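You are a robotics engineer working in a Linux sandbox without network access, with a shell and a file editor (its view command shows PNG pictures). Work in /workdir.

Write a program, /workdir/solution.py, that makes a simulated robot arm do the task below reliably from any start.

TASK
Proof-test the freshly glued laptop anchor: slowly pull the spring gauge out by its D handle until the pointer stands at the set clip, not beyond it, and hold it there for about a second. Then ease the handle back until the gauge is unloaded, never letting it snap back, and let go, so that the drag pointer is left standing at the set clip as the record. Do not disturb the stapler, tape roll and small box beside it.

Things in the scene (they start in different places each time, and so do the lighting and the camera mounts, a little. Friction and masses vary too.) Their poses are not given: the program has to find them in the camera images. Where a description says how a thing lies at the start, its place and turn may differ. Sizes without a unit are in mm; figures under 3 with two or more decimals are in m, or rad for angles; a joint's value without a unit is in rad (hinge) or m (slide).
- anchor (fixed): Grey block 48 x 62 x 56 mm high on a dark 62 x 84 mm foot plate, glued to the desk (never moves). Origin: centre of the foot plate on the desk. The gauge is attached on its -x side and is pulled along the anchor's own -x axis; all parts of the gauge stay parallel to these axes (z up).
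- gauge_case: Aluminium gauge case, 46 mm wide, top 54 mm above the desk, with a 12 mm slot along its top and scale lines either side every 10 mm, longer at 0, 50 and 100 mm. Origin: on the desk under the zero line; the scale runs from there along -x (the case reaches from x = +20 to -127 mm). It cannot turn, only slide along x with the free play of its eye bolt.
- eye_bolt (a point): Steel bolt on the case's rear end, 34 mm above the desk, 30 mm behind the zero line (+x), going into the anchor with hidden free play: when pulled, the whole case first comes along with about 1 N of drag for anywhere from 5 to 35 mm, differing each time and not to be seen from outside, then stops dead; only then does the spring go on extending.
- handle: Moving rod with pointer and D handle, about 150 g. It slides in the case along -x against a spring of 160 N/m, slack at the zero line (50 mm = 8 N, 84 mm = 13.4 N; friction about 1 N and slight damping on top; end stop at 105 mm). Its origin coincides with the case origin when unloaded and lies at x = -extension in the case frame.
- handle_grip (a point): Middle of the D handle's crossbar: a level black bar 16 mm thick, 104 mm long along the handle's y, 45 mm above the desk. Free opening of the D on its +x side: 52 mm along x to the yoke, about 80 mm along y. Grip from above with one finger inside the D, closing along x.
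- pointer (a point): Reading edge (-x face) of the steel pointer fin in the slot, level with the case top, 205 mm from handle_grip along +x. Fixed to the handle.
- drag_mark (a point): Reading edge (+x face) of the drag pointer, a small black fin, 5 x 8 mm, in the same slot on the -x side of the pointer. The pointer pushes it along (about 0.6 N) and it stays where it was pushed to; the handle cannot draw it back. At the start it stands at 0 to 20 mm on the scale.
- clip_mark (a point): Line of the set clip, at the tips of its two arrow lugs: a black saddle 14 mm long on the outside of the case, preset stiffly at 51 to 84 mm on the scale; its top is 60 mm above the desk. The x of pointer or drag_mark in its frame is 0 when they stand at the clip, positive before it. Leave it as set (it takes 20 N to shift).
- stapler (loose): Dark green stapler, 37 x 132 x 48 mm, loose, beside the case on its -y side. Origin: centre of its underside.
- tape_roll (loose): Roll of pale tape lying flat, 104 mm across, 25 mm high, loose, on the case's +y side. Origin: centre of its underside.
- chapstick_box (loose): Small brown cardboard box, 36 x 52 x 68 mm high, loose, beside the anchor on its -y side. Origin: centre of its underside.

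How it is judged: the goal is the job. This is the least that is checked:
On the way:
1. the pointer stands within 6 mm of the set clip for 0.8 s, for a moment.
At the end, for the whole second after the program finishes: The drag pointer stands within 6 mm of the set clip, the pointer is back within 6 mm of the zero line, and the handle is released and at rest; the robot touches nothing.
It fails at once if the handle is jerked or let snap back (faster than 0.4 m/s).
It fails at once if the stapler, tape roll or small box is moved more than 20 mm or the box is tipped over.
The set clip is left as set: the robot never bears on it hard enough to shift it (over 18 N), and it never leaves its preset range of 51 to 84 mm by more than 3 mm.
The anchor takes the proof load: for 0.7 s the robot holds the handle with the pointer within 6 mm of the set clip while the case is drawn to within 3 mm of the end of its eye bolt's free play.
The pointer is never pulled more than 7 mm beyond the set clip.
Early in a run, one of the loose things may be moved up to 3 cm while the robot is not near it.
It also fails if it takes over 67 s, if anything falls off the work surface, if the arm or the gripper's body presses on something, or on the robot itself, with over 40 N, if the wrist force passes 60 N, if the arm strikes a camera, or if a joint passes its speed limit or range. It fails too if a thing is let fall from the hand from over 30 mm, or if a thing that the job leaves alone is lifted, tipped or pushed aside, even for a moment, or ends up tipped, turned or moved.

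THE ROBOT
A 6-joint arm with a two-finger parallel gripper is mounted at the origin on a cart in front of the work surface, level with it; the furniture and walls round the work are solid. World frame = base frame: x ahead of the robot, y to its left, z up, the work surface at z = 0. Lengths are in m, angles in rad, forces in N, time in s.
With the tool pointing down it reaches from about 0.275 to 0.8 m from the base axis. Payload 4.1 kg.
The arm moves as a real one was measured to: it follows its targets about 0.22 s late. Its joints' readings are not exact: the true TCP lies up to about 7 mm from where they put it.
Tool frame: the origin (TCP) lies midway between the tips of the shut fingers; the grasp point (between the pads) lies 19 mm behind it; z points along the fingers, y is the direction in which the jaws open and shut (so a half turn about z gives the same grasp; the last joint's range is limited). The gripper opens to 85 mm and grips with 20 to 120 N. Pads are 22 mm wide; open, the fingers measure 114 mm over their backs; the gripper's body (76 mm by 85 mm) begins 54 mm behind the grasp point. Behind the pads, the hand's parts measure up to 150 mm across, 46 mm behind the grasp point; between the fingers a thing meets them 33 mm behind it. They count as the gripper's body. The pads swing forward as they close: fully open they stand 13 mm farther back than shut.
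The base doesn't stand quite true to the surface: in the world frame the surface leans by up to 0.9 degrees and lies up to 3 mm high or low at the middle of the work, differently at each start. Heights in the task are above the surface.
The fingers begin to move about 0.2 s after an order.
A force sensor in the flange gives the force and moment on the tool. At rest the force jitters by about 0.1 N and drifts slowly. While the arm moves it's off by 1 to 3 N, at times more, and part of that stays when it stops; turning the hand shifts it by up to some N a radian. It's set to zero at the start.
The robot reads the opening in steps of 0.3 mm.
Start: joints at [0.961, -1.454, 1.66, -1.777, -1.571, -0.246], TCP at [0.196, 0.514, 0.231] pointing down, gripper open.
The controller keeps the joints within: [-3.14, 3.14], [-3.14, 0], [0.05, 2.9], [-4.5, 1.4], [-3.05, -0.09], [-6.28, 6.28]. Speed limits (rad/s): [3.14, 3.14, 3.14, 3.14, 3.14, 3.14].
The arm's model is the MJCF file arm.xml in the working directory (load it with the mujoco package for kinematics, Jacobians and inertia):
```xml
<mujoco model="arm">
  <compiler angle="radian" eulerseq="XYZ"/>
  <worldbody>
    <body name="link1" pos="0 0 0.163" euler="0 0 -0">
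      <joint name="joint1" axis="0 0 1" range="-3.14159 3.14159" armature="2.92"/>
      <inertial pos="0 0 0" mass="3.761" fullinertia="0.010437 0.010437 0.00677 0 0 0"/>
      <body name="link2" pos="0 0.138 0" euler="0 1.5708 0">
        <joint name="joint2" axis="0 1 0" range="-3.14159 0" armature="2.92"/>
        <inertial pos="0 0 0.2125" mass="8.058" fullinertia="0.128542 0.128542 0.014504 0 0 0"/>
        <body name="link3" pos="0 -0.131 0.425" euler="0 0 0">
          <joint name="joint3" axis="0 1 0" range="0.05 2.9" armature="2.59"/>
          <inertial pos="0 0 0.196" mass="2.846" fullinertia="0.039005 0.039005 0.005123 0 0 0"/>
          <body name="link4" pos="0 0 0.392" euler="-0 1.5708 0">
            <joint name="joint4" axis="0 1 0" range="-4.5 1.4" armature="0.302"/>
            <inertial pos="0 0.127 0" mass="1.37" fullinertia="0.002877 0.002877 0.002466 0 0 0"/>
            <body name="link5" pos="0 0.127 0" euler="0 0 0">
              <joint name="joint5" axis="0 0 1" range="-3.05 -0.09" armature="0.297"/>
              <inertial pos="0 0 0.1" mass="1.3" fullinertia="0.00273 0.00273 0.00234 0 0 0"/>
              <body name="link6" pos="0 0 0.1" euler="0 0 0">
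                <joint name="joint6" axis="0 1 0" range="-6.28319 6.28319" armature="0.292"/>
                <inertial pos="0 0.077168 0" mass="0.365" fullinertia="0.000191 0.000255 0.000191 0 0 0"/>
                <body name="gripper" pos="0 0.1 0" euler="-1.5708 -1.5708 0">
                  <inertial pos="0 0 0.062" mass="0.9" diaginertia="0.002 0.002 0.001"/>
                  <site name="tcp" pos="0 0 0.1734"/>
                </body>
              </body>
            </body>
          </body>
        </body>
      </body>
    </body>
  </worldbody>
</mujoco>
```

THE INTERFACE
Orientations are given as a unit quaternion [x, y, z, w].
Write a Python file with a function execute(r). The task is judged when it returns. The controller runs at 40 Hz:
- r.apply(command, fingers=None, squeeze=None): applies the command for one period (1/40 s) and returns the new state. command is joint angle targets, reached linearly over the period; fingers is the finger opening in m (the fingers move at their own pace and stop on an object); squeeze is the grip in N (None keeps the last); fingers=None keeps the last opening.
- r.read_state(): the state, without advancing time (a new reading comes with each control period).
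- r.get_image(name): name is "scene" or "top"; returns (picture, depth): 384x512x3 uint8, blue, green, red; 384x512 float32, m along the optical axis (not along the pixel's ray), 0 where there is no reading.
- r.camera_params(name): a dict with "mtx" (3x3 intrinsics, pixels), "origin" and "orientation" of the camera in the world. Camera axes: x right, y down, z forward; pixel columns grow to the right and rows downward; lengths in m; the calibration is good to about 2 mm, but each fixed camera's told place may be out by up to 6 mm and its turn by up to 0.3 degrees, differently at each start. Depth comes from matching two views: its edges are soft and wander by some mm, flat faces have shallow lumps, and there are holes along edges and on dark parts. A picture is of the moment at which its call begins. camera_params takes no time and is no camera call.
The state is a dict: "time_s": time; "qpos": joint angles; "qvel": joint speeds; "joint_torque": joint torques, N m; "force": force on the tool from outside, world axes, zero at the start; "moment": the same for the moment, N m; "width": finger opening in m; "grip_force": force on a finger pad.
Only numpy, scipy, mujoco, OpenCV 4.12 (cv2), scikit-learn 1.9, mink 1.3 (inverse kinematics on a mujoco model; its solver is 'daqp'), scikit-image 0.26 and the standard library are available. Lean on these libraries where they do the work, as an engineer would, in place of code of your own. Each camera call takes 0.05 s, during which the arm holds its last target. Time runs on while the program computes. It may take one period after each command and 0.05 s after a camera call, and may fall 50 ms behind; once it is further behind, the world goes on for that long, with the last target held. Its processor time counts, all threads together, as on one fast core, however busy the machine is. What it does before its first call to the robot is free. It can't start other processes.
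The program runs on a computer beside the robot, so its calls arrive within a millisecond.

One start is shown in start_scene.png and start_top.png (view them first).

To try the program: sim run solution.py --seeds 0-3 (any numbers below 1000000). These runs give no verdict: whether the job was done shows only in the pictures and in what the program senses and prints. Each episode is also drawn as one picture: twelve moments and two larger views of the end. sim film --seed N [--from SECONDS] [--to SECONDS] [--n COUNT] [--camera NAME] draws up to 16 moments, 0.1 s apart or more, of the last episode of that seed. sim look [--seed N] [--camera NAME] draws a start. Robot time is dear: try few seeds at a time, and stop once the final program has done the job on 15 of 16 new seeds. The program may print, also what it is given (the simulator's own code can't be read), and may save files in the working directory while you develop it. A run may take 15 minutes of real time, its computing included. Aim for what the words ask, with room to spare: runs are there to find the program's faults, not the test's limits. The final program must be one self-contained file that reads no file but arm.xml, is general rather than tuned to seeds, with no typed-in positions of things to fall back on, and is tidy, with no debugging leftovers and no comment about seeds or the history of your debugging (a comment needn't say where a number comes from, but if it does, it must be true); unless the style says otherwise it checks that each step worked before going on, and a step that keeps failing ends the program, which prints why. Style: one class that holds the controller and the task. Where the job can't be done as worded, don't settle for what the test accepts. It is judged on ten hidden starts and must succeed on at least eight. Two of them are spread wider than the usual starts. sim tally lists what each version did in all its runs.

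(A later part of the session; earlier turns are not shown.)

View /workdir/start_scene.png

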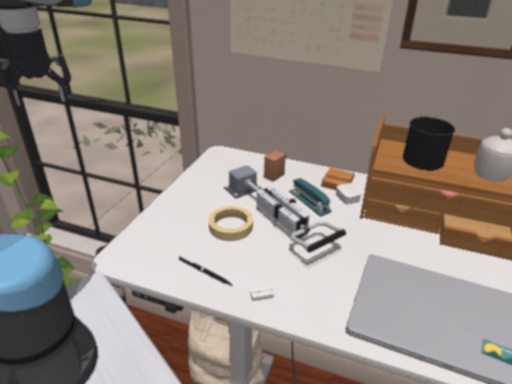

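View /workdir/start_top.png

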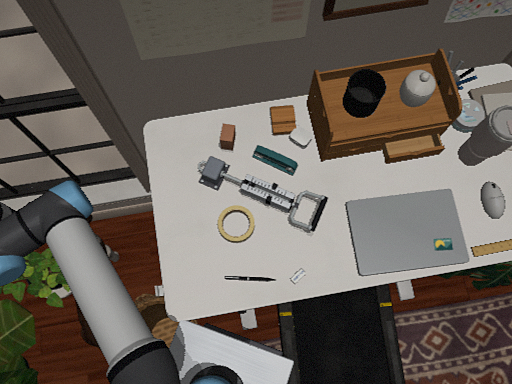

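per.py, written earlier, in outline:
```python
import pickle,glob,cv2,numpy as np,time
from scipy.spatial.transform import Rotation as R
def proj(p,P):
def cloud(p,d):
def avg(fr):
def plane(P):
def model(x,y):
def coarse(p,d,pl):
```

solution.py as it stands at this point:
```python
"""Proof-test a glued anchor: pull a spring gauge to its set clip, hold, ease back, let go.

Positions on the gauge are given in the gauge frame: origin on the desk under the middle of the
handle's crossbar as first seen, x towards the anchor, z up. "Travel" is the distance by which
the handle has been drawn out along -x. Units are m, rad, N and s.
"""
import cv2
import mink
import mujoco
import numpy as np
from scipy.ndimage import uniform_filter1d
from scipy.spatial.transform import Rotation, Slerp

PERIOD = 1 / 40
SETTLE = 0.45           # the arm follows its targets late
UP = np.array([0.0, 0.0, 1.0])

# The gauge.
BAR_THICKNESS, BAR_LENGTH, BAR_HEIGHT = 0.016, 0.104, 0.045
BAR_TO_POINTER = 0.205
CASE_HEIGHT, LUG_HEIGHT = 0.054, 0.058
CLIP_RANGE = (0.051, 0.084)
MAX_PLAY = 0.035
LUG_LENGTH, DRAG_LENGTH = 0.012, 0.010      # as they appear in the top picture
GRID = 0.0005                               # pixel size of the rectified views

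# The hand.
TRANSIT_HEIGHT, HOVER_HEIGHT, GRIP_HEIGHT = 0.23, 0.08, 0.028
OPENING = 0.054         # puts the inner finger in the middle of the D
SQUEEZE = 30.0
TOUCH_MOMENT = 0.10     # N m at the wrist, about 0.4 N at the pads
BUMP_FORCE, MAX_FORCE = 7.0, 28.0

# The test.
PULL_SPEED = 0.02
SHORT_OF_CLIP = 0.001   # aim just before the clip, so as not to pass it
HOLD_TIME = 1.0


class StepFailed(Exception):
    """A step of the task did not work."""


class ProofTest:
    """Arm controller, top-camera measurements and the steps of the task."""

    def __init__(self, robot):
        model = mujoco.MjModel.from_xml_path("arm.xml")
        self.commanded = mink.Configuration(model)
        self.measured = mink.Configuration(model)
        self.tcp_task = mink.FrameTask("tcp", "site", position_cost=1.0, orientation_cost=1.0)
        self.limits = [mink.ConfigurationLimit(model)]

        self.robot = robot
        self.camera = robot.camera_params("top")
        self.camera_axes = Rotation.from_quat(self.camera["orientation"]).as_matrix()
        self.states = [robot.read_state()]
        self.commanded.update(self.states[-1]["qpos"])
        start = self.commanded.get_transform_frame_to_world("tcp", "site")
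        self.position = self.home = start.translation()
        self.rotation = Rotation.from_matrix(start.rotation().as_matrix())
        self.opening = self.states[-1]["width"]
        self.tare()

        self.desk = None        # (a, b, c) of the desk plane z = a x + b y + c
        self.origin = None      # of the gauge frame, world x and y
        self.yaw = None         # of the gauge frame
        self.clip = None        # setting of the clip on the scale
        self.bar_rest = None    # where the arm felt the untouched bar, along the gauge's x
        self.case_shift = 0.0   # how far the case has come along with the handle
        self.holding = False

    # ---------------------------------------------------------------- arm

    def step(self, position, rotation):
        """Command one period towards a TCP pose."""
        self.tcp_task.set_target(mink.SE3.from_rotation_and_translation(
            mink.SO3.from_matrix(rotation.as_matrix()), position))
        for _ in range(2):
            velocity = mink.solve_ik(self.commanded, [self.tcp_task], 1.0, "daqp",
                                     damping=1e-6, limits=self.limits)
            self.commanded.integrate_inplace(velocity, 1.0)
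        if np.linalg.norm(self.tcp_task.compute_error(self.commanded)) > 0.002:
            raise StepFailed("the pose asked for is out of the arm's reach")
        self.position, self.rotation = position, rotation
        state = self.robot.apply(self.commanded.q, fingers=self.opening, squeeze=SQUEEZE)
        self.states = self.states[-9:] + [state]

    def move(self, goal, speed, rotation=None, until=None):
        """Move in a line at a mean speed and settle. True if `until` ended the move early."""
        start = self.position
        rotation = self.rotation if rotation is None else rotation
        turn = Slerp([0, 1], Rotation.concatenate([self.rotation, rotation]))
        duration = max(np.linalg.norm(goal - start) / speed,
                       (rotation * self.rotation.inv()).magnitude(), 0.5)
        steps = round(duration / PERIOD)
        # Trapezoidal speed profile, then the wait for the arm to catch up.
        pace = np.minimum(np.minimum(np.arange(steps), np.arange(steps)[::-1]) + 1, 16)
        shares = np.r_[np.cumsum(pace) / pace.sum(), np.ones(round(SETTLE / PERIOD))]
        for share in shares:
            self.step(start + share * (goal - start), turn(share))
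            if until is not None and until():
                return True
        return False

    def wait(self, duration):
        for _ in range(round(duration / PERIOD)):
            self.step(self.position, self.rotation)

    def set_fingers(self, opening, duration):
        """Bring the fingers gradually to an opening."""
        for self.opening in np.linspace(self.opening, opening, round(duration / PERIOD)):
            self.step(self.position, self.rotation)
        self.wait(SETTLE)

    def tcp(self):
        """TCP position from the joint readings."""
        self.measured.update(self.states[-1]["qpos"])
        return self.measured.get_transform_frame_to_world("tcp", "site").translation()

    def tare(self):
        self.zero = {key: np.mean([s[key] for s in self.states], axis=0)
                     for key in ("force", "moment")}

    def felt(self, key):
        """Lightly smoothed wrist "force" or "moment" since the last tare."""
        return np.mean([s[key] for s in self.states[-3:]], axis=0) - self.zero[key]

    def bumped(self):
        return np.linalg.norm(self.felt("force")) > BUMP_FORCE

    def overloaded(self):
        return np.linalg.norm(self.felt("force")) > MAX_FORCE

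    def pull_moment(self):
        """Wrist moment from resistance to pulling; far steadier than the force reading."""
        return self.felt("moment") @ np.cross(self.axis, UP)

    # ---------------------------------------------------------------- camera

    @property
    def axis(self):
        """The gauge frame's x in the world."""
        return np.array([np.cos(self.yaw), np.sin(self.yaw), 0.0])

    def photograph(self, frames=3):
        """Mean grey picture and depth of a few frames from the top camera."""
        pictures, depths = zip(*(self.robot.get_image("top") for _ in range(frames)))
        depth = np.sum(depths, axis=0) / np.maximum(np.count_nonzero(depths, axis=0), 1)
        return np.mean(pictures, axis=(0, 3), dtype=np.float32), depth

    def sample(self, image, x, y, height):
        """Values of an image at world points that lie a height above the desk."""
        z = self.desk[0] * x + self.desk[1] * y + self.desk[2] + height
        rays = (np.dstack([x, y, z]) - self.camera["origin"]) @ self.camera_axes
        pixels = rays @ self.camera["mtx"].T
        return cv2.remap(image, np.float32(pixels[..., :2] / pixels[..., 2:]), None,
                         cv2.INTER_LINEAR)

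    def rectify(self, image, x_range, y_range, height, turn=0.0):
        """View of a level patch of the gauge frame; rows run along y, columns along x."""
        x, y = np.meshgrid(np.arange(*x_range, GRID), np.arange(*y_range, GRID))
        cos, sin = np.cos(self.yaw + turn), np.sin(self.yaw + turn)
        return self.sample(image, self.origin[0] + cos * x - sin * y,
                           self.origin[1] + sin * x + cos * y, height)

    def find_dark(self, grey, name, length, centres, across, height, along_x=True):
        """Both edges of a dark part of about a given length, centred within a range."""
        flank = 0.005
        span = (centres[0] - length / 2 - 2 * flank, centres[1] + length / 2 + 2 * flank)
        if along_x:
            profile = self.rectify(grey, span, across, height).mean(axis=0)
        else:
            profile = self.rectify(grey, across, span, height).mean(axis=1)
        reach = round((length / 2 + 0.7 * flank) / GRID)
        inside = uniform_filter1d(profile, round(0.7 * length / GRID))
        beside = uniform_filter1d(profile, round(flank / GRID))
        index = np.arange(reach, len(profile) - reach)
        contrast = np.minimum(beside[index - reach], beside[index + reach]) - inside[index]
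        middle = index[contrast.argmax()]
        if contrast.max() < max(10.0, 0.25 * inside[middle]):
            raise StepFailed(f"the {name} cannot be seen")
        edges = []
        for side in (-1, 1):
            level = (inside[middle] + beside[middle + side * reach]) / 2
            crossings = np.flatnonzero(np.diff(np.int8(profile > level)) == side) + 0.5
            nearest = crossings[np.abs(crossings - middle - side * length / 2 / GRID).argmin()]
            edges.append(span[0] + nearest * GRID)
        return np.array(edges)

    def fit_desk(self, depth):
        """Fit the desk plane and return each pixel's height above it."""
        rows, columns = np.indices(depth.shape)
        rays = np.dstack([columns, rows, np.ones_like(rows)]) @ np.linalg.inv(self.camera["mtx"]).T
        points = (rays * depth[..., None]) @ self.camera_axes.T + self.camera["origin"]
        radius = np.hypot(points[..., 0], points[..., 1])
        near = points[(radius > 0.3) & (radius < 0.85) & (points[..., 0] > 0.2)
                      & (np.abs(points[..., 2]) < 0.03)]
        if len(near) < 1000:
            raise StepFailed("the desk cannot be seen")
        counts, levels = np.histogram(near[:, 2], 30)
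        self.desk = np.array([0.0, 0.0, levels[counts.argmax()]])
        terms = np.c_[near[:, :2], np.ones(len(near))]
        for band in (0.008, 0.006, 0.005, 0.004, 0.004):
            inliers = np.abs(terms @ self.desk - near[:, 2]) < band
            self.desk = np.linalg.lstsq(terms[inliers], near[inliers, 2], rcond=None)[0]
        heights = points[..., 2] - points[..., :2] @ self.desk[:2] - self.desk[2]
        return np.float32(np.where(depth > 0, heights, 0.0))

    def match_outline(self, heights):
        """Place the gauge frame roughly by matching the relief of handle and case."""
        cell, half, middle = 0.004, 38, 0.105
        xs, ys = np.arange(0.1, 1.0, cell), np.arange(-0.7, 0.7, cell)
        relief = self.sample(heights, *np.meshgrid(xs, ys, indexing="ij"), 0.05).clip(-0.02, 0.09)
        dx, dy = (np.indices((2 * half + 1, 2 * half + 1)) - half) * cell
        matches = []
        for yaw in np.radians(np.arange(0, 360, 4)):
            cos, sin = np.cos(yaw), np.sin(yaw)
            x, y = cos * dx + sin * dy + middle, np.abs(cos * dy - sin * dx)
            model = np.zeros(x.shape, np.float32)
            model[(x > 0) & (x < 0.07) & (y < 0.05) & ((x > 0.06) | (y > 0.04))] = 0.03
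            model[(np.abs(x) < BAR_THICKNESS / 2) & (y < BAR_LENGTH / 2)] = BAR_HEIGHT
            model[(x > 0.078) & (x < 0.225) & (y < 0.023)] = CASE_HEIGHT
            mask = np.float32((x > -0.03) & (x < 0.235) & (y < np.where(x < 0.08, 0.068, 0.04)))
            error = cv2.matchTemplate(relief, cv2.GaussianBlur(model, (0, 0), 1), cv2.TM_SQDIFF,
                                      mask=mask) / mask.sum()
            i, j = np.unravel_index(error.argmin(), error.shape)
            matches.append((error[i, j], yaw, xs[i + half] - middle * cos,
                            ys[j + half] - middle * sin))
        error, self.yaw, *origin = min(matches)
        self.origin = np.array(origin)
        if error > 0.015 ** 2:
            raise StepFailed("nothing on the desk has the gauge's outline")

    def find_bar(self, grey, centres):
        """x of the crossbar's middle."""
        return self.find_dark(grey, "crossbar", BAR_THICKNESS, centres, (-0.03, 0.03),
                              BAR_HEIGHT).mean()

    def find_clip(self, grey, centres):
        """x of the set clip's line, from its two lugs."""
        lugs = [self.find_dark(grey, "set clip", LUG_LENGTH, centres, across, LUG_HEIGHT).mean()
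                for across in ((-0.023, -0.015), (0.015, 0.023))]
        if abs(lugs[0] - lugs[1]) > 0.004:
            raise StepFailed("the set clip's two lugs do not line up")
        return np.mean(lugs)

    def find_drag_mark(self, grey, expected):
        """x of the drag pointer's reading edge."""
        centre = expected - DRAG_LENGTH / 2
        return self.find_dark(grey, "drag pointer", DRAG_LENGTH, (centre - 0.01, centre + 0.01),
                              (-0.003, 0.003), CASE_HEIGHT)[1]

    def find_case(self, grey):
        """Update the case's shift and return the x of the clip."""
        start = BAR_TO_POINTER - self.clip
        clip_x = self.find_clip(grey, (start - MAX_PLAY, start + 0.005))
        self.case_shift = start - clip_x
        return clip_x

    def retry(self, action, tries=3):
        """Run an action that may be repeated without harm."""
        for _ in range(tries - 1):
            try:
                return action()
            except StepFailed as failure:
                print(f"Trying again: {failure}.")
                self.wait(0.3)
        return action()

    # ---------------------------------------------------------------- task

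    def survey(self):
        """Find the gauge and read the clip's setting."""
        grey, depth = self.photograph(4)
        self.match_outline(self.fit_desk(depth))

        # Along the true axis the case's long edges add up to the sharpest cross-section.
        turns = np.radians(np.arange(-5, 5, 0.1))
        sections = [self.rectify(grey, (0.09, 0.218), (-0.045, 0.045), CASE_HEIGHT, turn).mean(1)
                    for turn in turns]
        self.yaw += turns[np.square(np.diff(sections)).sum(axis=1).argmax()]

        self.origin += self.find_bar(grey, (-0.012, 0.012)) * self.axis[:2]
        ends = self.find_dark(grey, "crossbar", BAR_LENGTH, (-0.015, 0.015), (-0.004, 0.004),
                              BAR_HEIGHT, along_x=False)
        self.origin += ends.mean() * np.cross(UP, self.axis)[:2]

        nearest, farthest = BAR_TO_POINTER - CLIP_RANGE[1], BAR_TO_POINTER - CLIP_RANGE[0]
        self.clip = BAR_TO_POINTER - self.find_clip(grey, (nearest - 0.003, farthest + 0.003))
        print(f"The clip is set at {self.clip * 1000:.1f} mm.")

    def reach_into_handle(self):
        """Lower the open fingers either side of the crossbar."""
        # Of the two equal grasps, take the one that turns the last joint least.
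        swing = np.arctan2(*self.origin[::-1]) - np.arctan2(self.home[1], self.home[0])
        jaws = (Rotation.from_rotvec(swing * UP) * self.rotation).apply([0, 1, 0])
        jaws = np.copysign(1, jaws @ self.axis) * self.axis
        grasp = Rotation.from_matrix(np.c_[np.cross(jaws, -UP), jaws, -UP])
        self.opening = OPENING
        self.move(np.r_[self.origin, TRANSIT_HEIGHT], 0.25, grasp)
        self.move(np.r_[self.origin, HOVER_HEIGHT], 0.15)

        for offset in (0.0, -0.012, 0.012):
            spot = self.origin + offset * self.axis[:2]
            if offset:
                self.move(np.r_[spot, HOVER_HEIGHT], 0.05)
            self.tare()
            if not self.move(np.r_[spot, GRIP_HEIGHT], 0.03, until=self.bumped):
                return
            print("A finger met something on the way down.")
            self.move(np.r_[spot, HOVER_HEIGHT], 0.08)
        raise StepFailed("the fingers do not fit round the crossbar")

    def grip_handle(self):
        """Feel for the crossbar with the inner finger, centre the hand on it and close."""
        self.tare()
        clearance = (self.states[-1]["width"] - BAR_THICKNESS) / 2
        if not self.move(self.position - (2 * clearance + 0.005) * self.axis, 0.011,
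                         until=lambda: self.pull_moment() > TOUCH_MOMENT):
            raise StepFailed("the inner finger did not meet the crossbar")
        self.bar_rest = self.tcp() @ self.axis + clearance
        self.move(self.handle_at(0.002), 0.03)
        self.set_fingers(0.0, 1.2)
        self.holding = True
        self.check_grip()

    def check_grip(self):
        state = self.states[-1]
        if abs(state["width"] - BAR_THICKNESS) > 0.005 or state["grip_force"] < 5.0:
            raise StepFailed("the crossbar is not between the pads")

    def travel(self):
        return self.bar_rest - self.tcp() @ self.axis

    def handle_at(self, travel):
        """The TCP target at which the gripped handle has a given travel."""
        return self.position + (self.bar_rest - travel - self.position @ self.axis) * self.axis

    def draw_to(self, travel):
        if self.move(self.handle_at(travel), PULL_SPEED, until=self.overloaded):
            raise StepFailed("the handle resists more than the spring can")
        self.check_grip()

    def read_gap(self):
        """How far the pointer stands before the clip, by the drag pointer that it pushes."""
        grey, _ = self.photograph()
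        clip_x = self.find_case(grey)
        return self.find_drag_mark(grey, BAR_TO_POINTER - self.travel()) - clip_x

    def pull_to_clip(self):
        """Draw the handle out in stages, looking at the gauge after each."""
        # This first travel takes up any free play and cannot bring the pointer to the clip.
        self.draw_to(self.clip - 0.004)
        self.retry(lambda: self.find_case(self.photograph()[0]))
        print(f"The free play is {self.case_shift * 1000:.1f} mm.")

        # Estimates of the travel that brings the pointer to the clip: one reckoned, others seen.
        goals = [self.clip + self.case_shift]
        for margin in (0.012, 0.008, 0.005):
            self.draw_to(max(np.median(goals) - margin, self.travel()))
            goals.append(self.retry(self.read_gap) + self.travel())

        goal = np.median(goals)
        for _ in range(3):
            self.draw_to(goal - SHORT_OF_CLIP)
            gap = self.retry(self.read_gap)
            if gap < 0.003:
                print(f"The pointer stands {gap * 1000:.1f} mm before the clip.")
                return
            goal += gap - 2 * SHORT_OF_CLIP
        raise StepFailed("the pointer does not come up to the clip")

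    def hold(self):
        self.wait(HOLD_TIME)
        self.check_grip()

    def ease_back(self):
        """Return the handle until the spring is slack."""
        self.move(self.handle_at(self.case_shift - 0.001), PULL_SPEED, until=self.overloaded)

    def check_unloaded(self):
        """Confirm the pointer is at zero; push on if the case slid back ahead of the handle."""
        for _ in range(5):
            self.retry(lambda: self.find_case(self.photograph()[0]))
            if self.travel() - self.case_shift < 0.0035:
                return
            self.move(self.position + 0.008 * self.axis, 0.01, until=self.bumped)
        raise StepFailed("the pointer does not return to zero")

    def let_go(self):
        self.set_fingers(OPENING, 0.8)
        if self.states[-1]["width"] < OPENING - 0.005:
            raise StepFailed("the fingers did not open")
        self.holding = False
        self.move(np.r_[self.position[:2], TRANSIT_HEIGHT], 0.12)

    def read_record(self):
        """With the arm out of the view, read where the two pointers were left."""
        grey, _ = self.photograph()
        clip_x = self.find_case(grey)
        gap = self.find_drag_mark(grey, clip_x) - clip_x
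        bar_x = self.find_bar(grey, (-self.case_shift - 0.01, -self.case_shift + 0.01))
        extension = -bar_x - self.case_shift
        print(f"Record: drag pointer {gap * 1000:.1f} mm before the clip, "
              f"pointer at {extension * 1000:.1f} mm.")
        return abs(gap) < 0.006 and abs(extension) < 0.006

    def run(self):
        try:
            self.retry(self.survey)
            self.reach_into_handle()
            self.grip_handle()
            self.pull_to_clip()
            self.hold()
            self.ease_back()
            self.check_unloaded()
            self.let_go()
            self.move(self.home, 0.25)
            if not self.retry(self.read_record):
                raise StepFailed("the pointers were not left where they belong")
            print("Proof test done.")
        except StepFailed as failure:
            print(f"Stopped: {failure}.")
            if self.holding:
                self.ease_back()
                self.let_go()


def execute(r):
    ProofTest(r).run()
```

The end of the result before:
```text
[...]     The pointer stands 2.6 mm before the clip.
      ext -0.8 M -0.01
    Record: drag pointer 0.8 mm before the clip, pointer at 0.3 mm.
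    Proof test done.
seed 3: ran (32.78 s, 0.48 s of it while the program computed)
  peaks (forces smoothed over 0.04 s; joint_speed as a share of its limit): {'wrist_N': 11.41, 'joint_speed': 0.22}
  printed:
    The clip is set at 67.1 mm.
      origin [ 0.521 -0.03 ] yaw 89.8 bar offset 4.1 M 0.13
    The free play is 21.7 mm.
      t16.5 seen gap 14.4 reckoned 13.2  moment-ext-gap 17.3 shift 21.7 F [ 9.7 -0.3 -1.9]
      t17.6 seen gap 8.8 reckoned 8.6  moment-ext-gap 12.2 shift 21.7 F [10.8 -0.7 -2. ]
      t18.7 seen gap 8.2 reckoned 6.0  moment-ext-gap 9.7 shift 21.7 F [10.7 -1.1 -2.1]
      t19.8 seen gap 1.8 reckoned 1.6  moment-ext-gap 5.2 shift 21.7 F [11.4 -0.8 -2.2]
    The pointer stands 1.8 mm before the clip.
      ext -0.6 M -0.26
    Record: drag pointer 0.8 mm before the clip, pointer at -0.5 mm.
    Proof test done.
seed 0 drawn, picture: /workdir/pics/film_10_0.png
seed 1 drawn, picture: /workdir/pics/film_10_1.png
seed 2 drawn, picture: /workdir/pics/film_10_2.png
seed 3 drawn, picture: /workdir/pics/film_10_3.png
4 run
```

```bash
cd /workdir; cat > v5.py <<'E'
import sys,os
from per import *
import mujoco
m=mujoco.MjModel.from_xml_path('arm.xml');D=mujoco.MjData(m)
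fs=sorted(glob.glob('d/r_*'),key=os.path.getmtime)[-int(sys.argv[1]):];rows=[]
for f in fs:
    L=pickle.load(open(f,'rb'));a=L['yaw'];ax=np.array([np.cos(a),np.sin(a),0]);ay=np.cross([0,0,1],ax)
    pose=(a,*L['origin']);ims=[]
    for k in (0,-3,-1):
        I=rect(L['cam'],L['im'][k][1],L['desk'],pose,.054,(-.05,.24),.04,.0006);ims.append(cv2.cvtColor(np.clip(I,0,255).astype('u1'),cv2.COLOR_GRAY2BGR))
    P=np.full((ims[0].shape[0],560,3),255,'u1');t=np.array([s['time_s'] for s in L['st']]);tr=[]
    for s in L['st']:D.qpos[:]=s['qpos'];mujoco.mj_kinematics(m,D);tr.append(L['rest']-D.site_xpos[0]@ax)
    for y,c in ((np.array(tr)*1e3,(0,0,0)),([-s['moment']@ay*25 for s in L['st']],(0,0,255)),([s['force'][2]*4 for s in L['st']],(255,0,0)),([s['force']@ay*4 for s in L['st']],(0,160,0)),([s['width']*1e3 for s in L['st']],(200,0,200))):
        cv2.polylines(P,[np.c_[(t-4)*18,112-np.clip(y,-30,130)*.9].astype('i4')],False,c)
    rows.append(np.hstack(ims+[P]))
cv2.imwrite('d/a.png',np.vstack(rows))
E
python v5.py 4
```

View /workdir/d/a.png

View /workdir/pics/film_10_1.png

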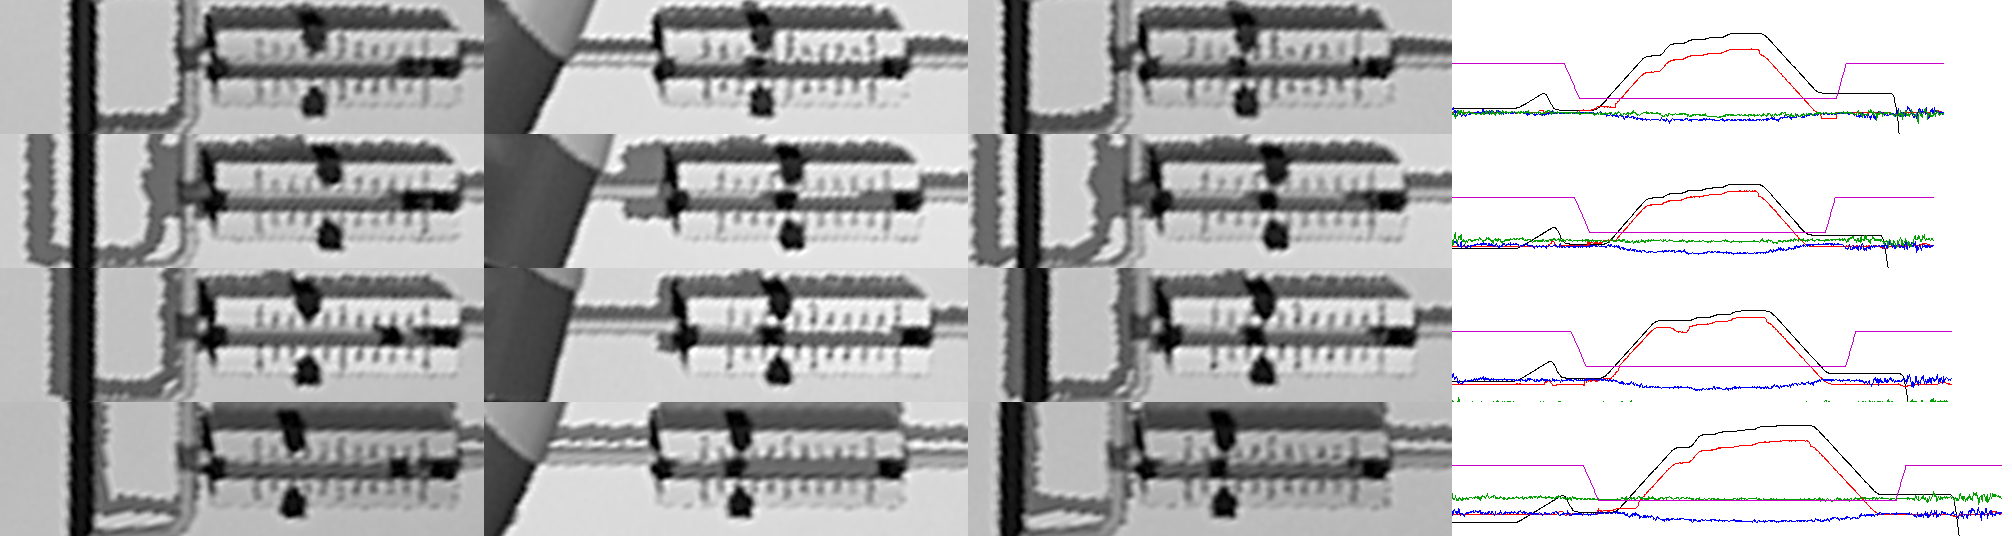

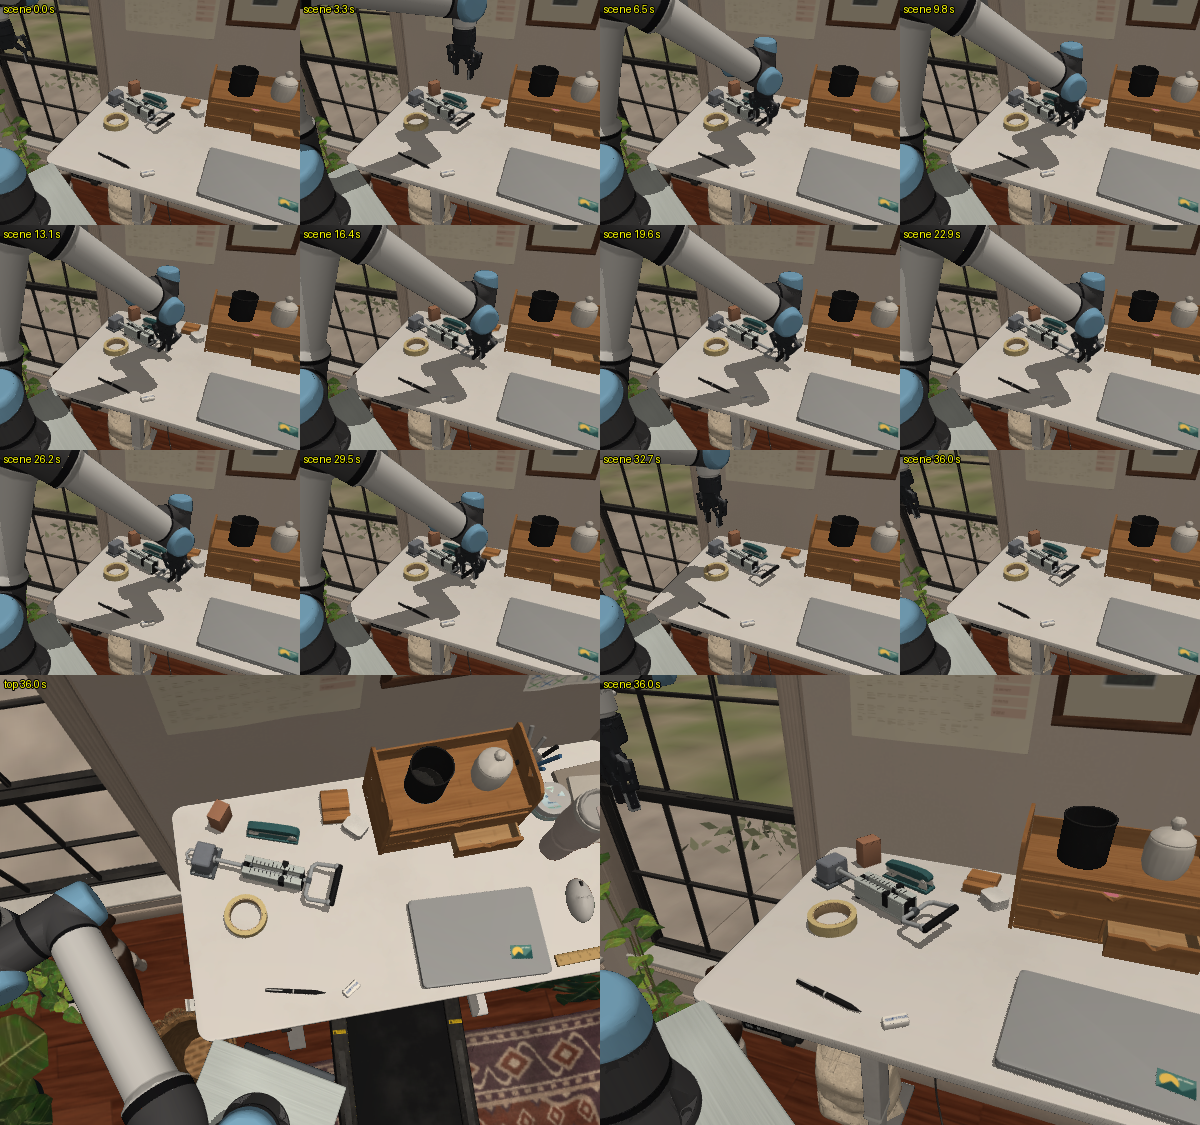

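```bash
cd /workdir; python - <<'E'
s=open('solution.py').read()
def rep(a,b):
    global s
    assert s.count(a)==1,a
    s=s.replace(a,b)
rep("""until():
                return True
""","""until():
                self.step(self.tcp(), self.rotation)    # the target has run ahead of the arm
                return True
""")
rep("0.23, 0.08, 0.028","0.23, 0.07, 0.028")
rep("GRIP_HEIGHT], 0.03, until","GRIP_HEIGHT], 0.011, until")
rep("BUMP_FORCE, MAX_FORCE = 7.0, 28.0","BUMP_FORCE, MAX_FORCE = 6.0, 28.0")
rep("""        goals = [self.clip + self.case_shift]
        for margin in (0.012, 0.008, 0.005):
            self.draw_to(max(np.median(goals) - margin, self.travel()))
""","""        reckoned = self.clip + self.case_shift
        goals = [reckoned]
        for margin in (0.014, 0.011, 0.008):
            stage = np.median(goals) - margin
            if stage > self.travel() + 0.002:
                self.draw_to(stage)
""")
rep("""            self.draw_to(goal - SHORT_OF_CLIP)
""","""            self.draw_to(min(goal, reckoned + 0.005) - SHORT_OF_CLIP)
""")
rep("""            gap = self.retry(self.read_gap)
            if gap < 0.003:
                print(f"The pointer stands {gap * 1000:.1f} mm before the clip.")
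""","""            gap = self.retry(self.read_gap)
            if gap < 0.0035:
                print(f"The pointer stands {gap * 1000:.1f} mm before the clip.")
""")
open('solution.py','w').write(s)
E
cat solution.py devtail.py > dev.py
cat dev.py - > inj.py <<'E'
_r=Dev.reach_into_handle
def reach(s):
    o=s.origin.copy();s.origin=o+(0.021 if s.clip<.065 else -0.021)*s.axis[:2];_r(s);s.origin=o
Dev.reach_into_handle=reach
E
sim run inj.py --seeds 0,2 || sim run inj.py --seeds 2-3
```

```text
seed 0: ran (31.75 s, 0.47 s of it while the program computed)
  peaks (forces smoothed over 0.04 s; joint_speed as a share of its limit): {'wrist_N': 12.25, 'joint_speed': 0.22}
  printed:
    The clip is set at 71.1 mm.
      origin [ 0.522 -0.003] yaw 79.4 bar offset -3.5 M 0.12
    The free play is 7.8 mm.
      t16.3 seen gap 10.2 reckoned 12.9  moment-ext-gap 16.0 shift 7.8 F [11.1 -0.5 -2.6]
      t16.3 seen gap 10.7 reckoned 12.9  moment-ext-gap 16.0 shift 7.8 F [11.1 -0.5 -2.6]
      t17.7 seen gap 10.1 reckoned 11.4  moment-ext-gap 14.9 shift 7.8 F [10.8 -0.4 -2.8]
      t18.8 seen gap 1.8 reckoned 4.1  moment-ext-gap 7.5 shift 7.8 F [12.1 -0.5 -2.6]
    The pointer stands 1.8 mm before the clip.
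      ext -1.0 M -0.00
    Record: drag pointer 0.8 mm before the clip, pointer at 0.5 mm.
    Proof test done.
seed 2: ran (39.76 s, 0.46 s of it while the program computed)
  peaks (forces smoothed over 0.04 s; joint_speed as a share of its limit): {'wrist_N': 10.0, 'joint_speed': 0.23}
  printed:
    The clip is set at 58.2 mm.
    A finger met something on the way down.
      origin [ 0.502 -0.048] yaw 80.7 bar offset -2.7 M 0.14
    The free play is 13.0 mm.
      t23.9 seen gap 14.2 reckoned 15.0  moment-ext-gap 18.8 shift 13.1 F [ 7.8  0.2 -1.2]
      t25.0 seen gap 12.0 reckoned 12.2  moment-ext-gap 16.0 shift 13.0 F [ 8.1 -0.1 -1.1]
      t26.1 seen gap 8.5 reckoned 9.2  moment-ext-gap 12.9 shift 13.0 F [ 8.7 -0.2 -1.4]
      t27.2 seen gap 2.3 reckoned 2.6  moment-ext-gap 6.0 shift 13.0 F [ 9.7  0.1 -1.6]
    The pointer stands 2.3 mm before the clip.
      ext -0.8 M -0.01
    Record: drag pointer 1.3 mm before the clip, pointer at 0.3 mm.
    Proof test done.
seed 0 drawn, picture: /workdir/pics/film_12_0.png
seed 2 drawn, picture: /workdir/pics/film_12_2.png
2 run
```

```bash
cd /workdir; python - <<'E'
s=open('solution.py').read()
def rep(a,b):
    global s
    assert s.count(a)==1,a
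    s=s.replace(a,b)
rep("""        for self.opening in np.linspace(self.opening, opening, round(duration / PERIOD)):
""","""        for width in np.linspace(self.opening, opening, round(duration / PERIOD)):
            self.opening = width
""")
rep("""                print(f"The pointer stands {gap * 1000:.1f} mm before the clip.")
""","""                print(f"The pointer stands {gap * 1000:.1f} mm before the clip "
                      f"({(reckoned - self.travel()) * 1000:.1f} mm by the arm's travel).")
""")
rep("""        self.holding = False
        self.move(np.r_[self.position[:2]""","""        self.holding = False
        self.move(np.r_[self.position[:2]""")
rep("""            if self.holding:
                self.ease_back()
                self.let_go()
""","""            if self.holding:
                self.abandon()
""")
rep("""    def run(self):
""","""    def abandon(self):
        \"\"\"Leave the gauge unloaded after a failure.\"\"\"
        try:
            self.ease_back()
            self.let_go()
        except StepFailed as failure:
            print(f"The handle could not be put back: {failure}.")

    def run(self):
""")
open('solution.py','w').write(s)
E
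sim run solution.py --seeds 100-107
```

```text
seed 100: ran (35.38 s, 0.56 s of it while the program computed)
  peaks (forces smoothed over 0.04 s; joint_speed as a share of its limit): {'wrist_N': 13.05, 'joint_speed': 0.24}
  printed:
    The clip is set at 76.9 mm.
    The free play is 17.0 mm.
    The pointer stands 1.9 mm before the clip (1.7 mm by the arm's travel).
    Record: drag pointer 0.8 mm before the clip, pointer at 1.0 mm.
    Proof test done.
seed 101: ran (34.55 s, 0.57 s of it while the program computed)
  peaks (forces smoothed over 0.04 s; joint_speed as a share of its limit): {'wrist_N': 13.31, 'joint_speed': 0.22}
  printed:
    The clip is set at 79.9 mm.
    The free play is 7.4 mm.
    The pointer stands 2.6 mm before the clip (2.3 mm by the arm's travel).
    Record: drag pointer 1.8 mm before the clip, pointer at 0.3 mm.
    Proof test done.
seed 102: ran (37.43 s, 0.55 s of it while the program computed)
  peaks (forces smoothed over 0.04 s; joint_speed as a share of its limit): {'wrist_N': 13.7, 'joint_speed': 0.23}
  printed:
    The clip is set at 79.9 mm.
    The free play is 21.4 mm.
    The pointer stands 1.1 mm before the clip (1.8 mm by the arm's travel).
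    Record: drag pointer 0.3 mm before the clip, pointer at 0.8 mm.
    Proof test done.
seed 103: ran (36.49 s, 0.57 s of it while the program computed)
  peaks (forces smoothed over 0.04 s; joint_speed as a share of its limit): {'wrist_N': 10.39, 'joint_speed': 0.23}
  printed:
    The clip is set at 59.5 mm.
    The free play is 31.8 mm.
    The pointer stands 3.5 mm before the clip (-0.0 mm by the arm's travel).
    Record: drag pointer 1.3 mm before the clip, pointer at -0.2 mm.
    Proof test done.
seed 104: ran (36.15 s, 0.45 s of it while the program computed)
  peaks (forces smoothed over 0.04 s; joint_speed as a share of its limit): {'wrist_N': 12.83, 'joint_speed': 0.23}
  printed:
    The clip is set at 76.1 mm.
    The free play is 12.4 mm.
    The pointer stands 2.0 mm before the clip (3.2 mm by the arm's travel).
    Record: drag pointer 1.8 mm before the clip, pointer at 0.5 mm.
    Proof test done.
seed 105: ran (37.41 s, 0.41 s of it while the program computed)
  peaks (forces smoothed over 0.04 s; joint_speed as a share of its limit): {'wrist_N': 13.28, 'joint_speed': 0.21}
  printed:
    The clip is set at 79.6 mm.
    The free play is 28.6 mm.
    The pointer stands 3.4 mm before the clip (3.2 mm by the arm's travel).
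    Record: drag pointer 2.8 mm before the clip, pointer at 0.8 mm.
    Proof test done.
seed 106: ran (35.63 s, 0.5 s of it while the program computed)
  peaks (forces smoothed over 0.04 s; joint_speed as a share of its limit): {'wrist_N': 10.7, 'joint_speed': 0.23}
  printed:
    The clip is set at 61.2 mm.
    The free play is 31.2 mm.
    The pointer stands 2.8 mm before the clip (1.3 mm by the arm's travel).
    Record: drag pointer 1.3 mm before the clip, pointer at 1.3 mm.
    Proof test done.
seed 107: ran (36.68 s, 0.46 s of it while the program computed)
  peaks (forces smoothed over 0.04 s; joint_speed as a share of its limit): {'wrist_N': 11.25, 'joint_speed': 0.21}
  printed:
    The clip is set at 64.4 mm.
    The free play is 32.6 mm.
    The pointer stands 1.0 mm before the clip (0.2 mm by the arm's travel).
    Record: drag pointer -0.8 mm before the clip, pointer at 0.5 mm.
    Proof test done.
seed 100 drawn, picture: /workdir/pics/film_20_100.png
seed 101 drawn, picture: /workdir/pics/film_20_101.png
seed 102 drawn, picture: /workdir/pics/film_20_102.png
seed 103 drawn, picture: /workdir/pics/film_20_103.png
seed 104 drawn, picture: /workdir/pics/film_20_104.png
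seed 105 drawn, picture: /workdir/pics/film_20_105.png
seed 106 drawn, picture: /workdir/pics/film_20_106.png
seed 107 drawn, picture: /workdir/pics/film_20_107.png
8 run
```

```bash
cd /workdir; sim run solution.py --seeds 108-115 | grep -v drawn; python - <<'E'
import cv2,glob,numpy as np
T=[];U=[]
for s in range(100,116):
    im=cv2.imread(sorted(glob.glob(f'pics/film_*_{s}.png'))[-1])
    c=cv2.resize(im[675+100:675+290,150:410],None,fx=1.9,fy=1.9,interpolation=cv2.INTER_CUBIC);cv2.putText(c,str(s),(5,20),0,.7,(0,0,255),2);T.append(c)
    U.append(cv2.resize(np.hstack([im[60:170,90:230],im[450+60:450+170,990:1130]]),None,fx=1.75,fy=1.75,interpolation=cv2.INTER_CUBIC))
for n,A in (('a',T),('b',U)):cv2.imwrite(f'd/{n}.png',np.vstack([np.hstack(A[i:i+4]) for i in range(0,16,4)]))
E
sim tally
```

View /workdir/d/a.png

View /workdir/d/b.png

```text
seed 108: ran (35.38 s, 0.53 s of it while the program computed)
  peaks (forces smoothed over 0.04 s; joint_speed as a share of its limit): {'wrist_N': 11.44, 'joint_speed': 0.22}
  printed:
    The clip is set at 66.2 mm.
    The free play is 32.6 mm.
    The pointer stands 2.6 mm before the clip (2.1 mm by the arm's travel).
    Record: drag pointer 1.3 mm before the clip, pointer at 1.3 mm.
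    Proof test done.
seed 109: ran (33.52 s, 0.5 s of it while the program computed)
  peaks (forces smoothed over 0.04 s; joint_speed as a share of its limit): {'wrist_N': 9.64, 'joint_speed': 0.22}
  printed:
    The clip is set at 54.9 mm.
    The free play is 28.7 mm.
    The pointer stands 1.8 mm before the clip (1.0 mm by the arm's travel).
    Record: drag pointer 0.3 mm before the clip, pointer at 1.3 mm.
    Proof test done.
seed 110: ran (32.67 s, 0.55 s of it while the program computed)
  peaks (forces smoothed over 0.04 s; joint_speed as a share of its limit): {'wrist_N': 9.34, 'joint_speed': 0.23}
  printed:
    The clip is set at 54.1 mm.
    The free play is 8.6 mm.
    The pointer stands 2.1 mm before the clip (2.3 mm by the arm's travel).
    Record: drag pointer 0.7 mm before the clip, pointer at 1.0 mm.
    Proof test done.
seed 111: ran (36.3 s, 0.5 s of it while the program computed)
  peaks (forces smoothed over 0.04 s; joint_speed as a share of its limit): {'wrist_N': 13.11, 'joint_speed': 0.23}
  printed:
    The clip is set at 77.6 mm.
    The free play is 31.6 mm.
    The pointer stands 3.0 mm before the clip (1.8 mm by the arm's travel).
    Record: drag pointer 0.8 mm before the clip, pointer at 0.5 mm.
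    Proof test done.
seed 112: ran (36.26 s, 0.48 s of it while the program computed)
  peaks (forces smoothed over 0.04 s; joint_speed as a share of its limit): {'wrist_N': 13.38, 'joint_speed': 0.24}
  printed:
    The clip is set at 78.4 mm.
    The free play is 20.1 mm.
    The pointer stands 2.4 mm before the clip (0.6 mm by the arm's travel).
    Record: drag pointer 0.3 mm before the clip, pointer at 0.8 mm.
    Proof test done.
seed 113: ran (34.06 s, 0.46 s of it while the program computed)
  peaks (forces smoothed over 0.04 s; joint_speed as a share of its limit): {'wrist_N': 11.55, 'joint_speed': 0.23}
  printed:
    The clip is set at 66.8 mm.
    The free play is 5.5 mm.
    The pointer stands 2.5 mm before the clip (1.7 mm by the arm's travel).
    Record: drag pointer 0.8 mm before the clip, pointer at 0.5 mm.
    Proof test done.
seed 114: ran (35.28 s, 0.48 s of it while the program computed)
  peaks (forces smoothed over 0.04 s; joint_speed as a share of its limit): {'wrist_N': 10.95, 'joint_speed': 0.23}
  printed:
    The clip is set at 65.2 mm.
    The free play is 15.6 mm.
    The pointer stands 2.7 mm before the clip (1.9 mm by the arm's travel).
    Record: drag pointer 1.2 mm before the clip, pointer at 0.0 mm.
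    Proof test done.
seed 115: ran (36.43 s, 0.51 s of it while the program computed)
  peaks (forces smoothed over 0.04 s; joint_speed as a share of its limit): {'wrist_N': 12.05, 'joint_speed': 0.21}
  printed:
    The clip is set at 71.5 mm.
    The free play is 31.4 mm.
    The pointer stands 3.5 mm before the clip (2.3 mm by the arm's travel).
    Record: drag pointer 2.3 mm before the clip, pointer at 0.5 mm.
    Proof test done.
8 run
version 1, cap.py: 4 runs, on seeds 0-3; peak wrist force 0 N, highest fall 0 mm, largest shift of a thing to be left alone 0 mm
version 2, t1.py: 2 runs, on seeds 1-2; peak wrist force 9 N, highest fall 0 mm, largest shift of a thing to be left alone 0 mm
version 3, dev.py: 4 runs, on seeds 0-3; peak wrist force 13 N, highest fall 0 mm, largest shift of a thing to be left alone 0 mm
version 4, inj.py: 2 runs, on seeds 0,2; peak wrist force 12 N, highest fall 0 mm, largest shift of a thing to be left alone 0 mm
version 5, solution.py as it stands: 16 runs, on seeds 100-115; peak wrist force 14 N, highest fall 0 mm, largest shift of a thing to be left alone 0 mm
```

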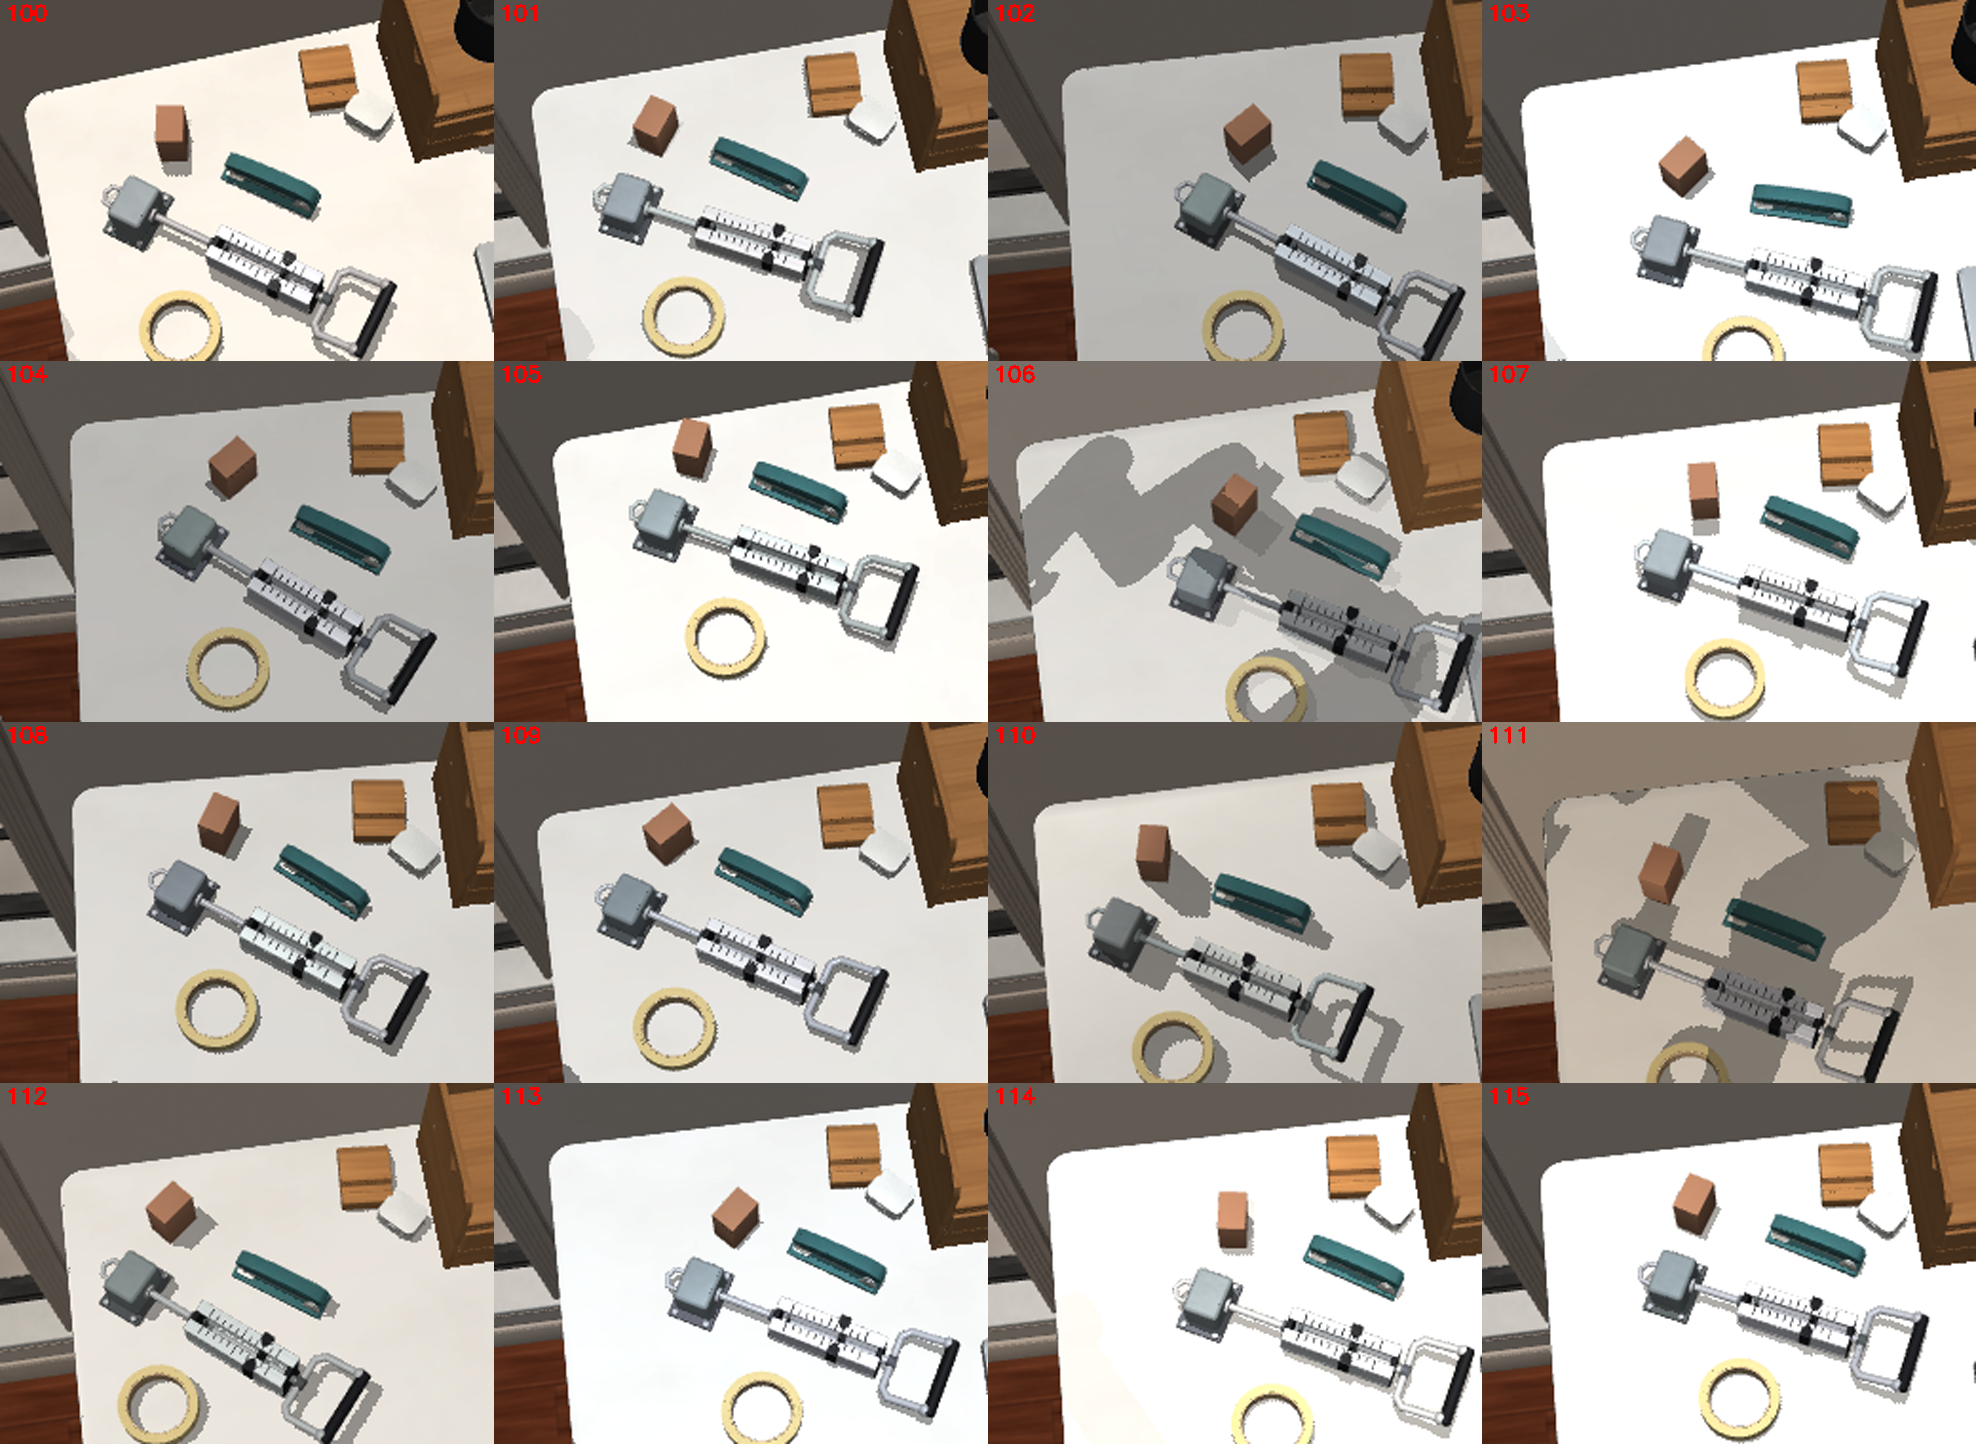

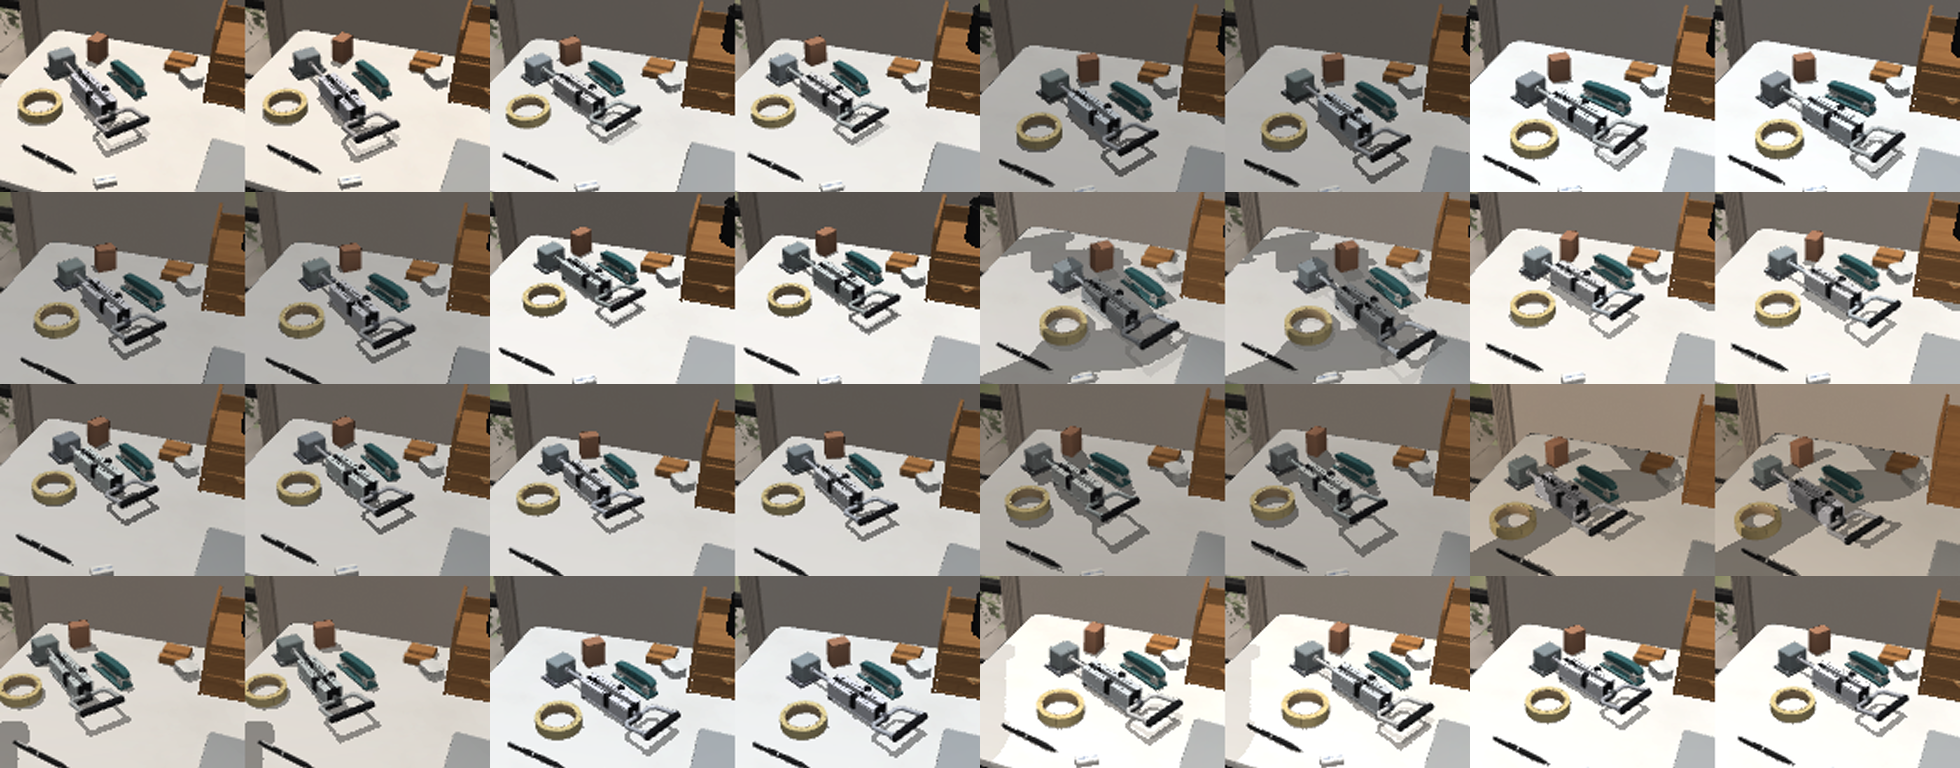

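```bash
cd /workdir; rm -rf d __pycache__ cap.py t1.py dev.py devtail.py inj.py off.py per.py v.py v[2-5].py; ls; sim tally | tail -1
```

```text
arm.xml
pics
solution.py
start_scene.png
start_top.png
version 5, solution.py as it stands: 16 runs, on seeds 100-115; peak wrist force 14 N, highest fall 0 mm, largest shift of a thing to be left alone 0 mm
```

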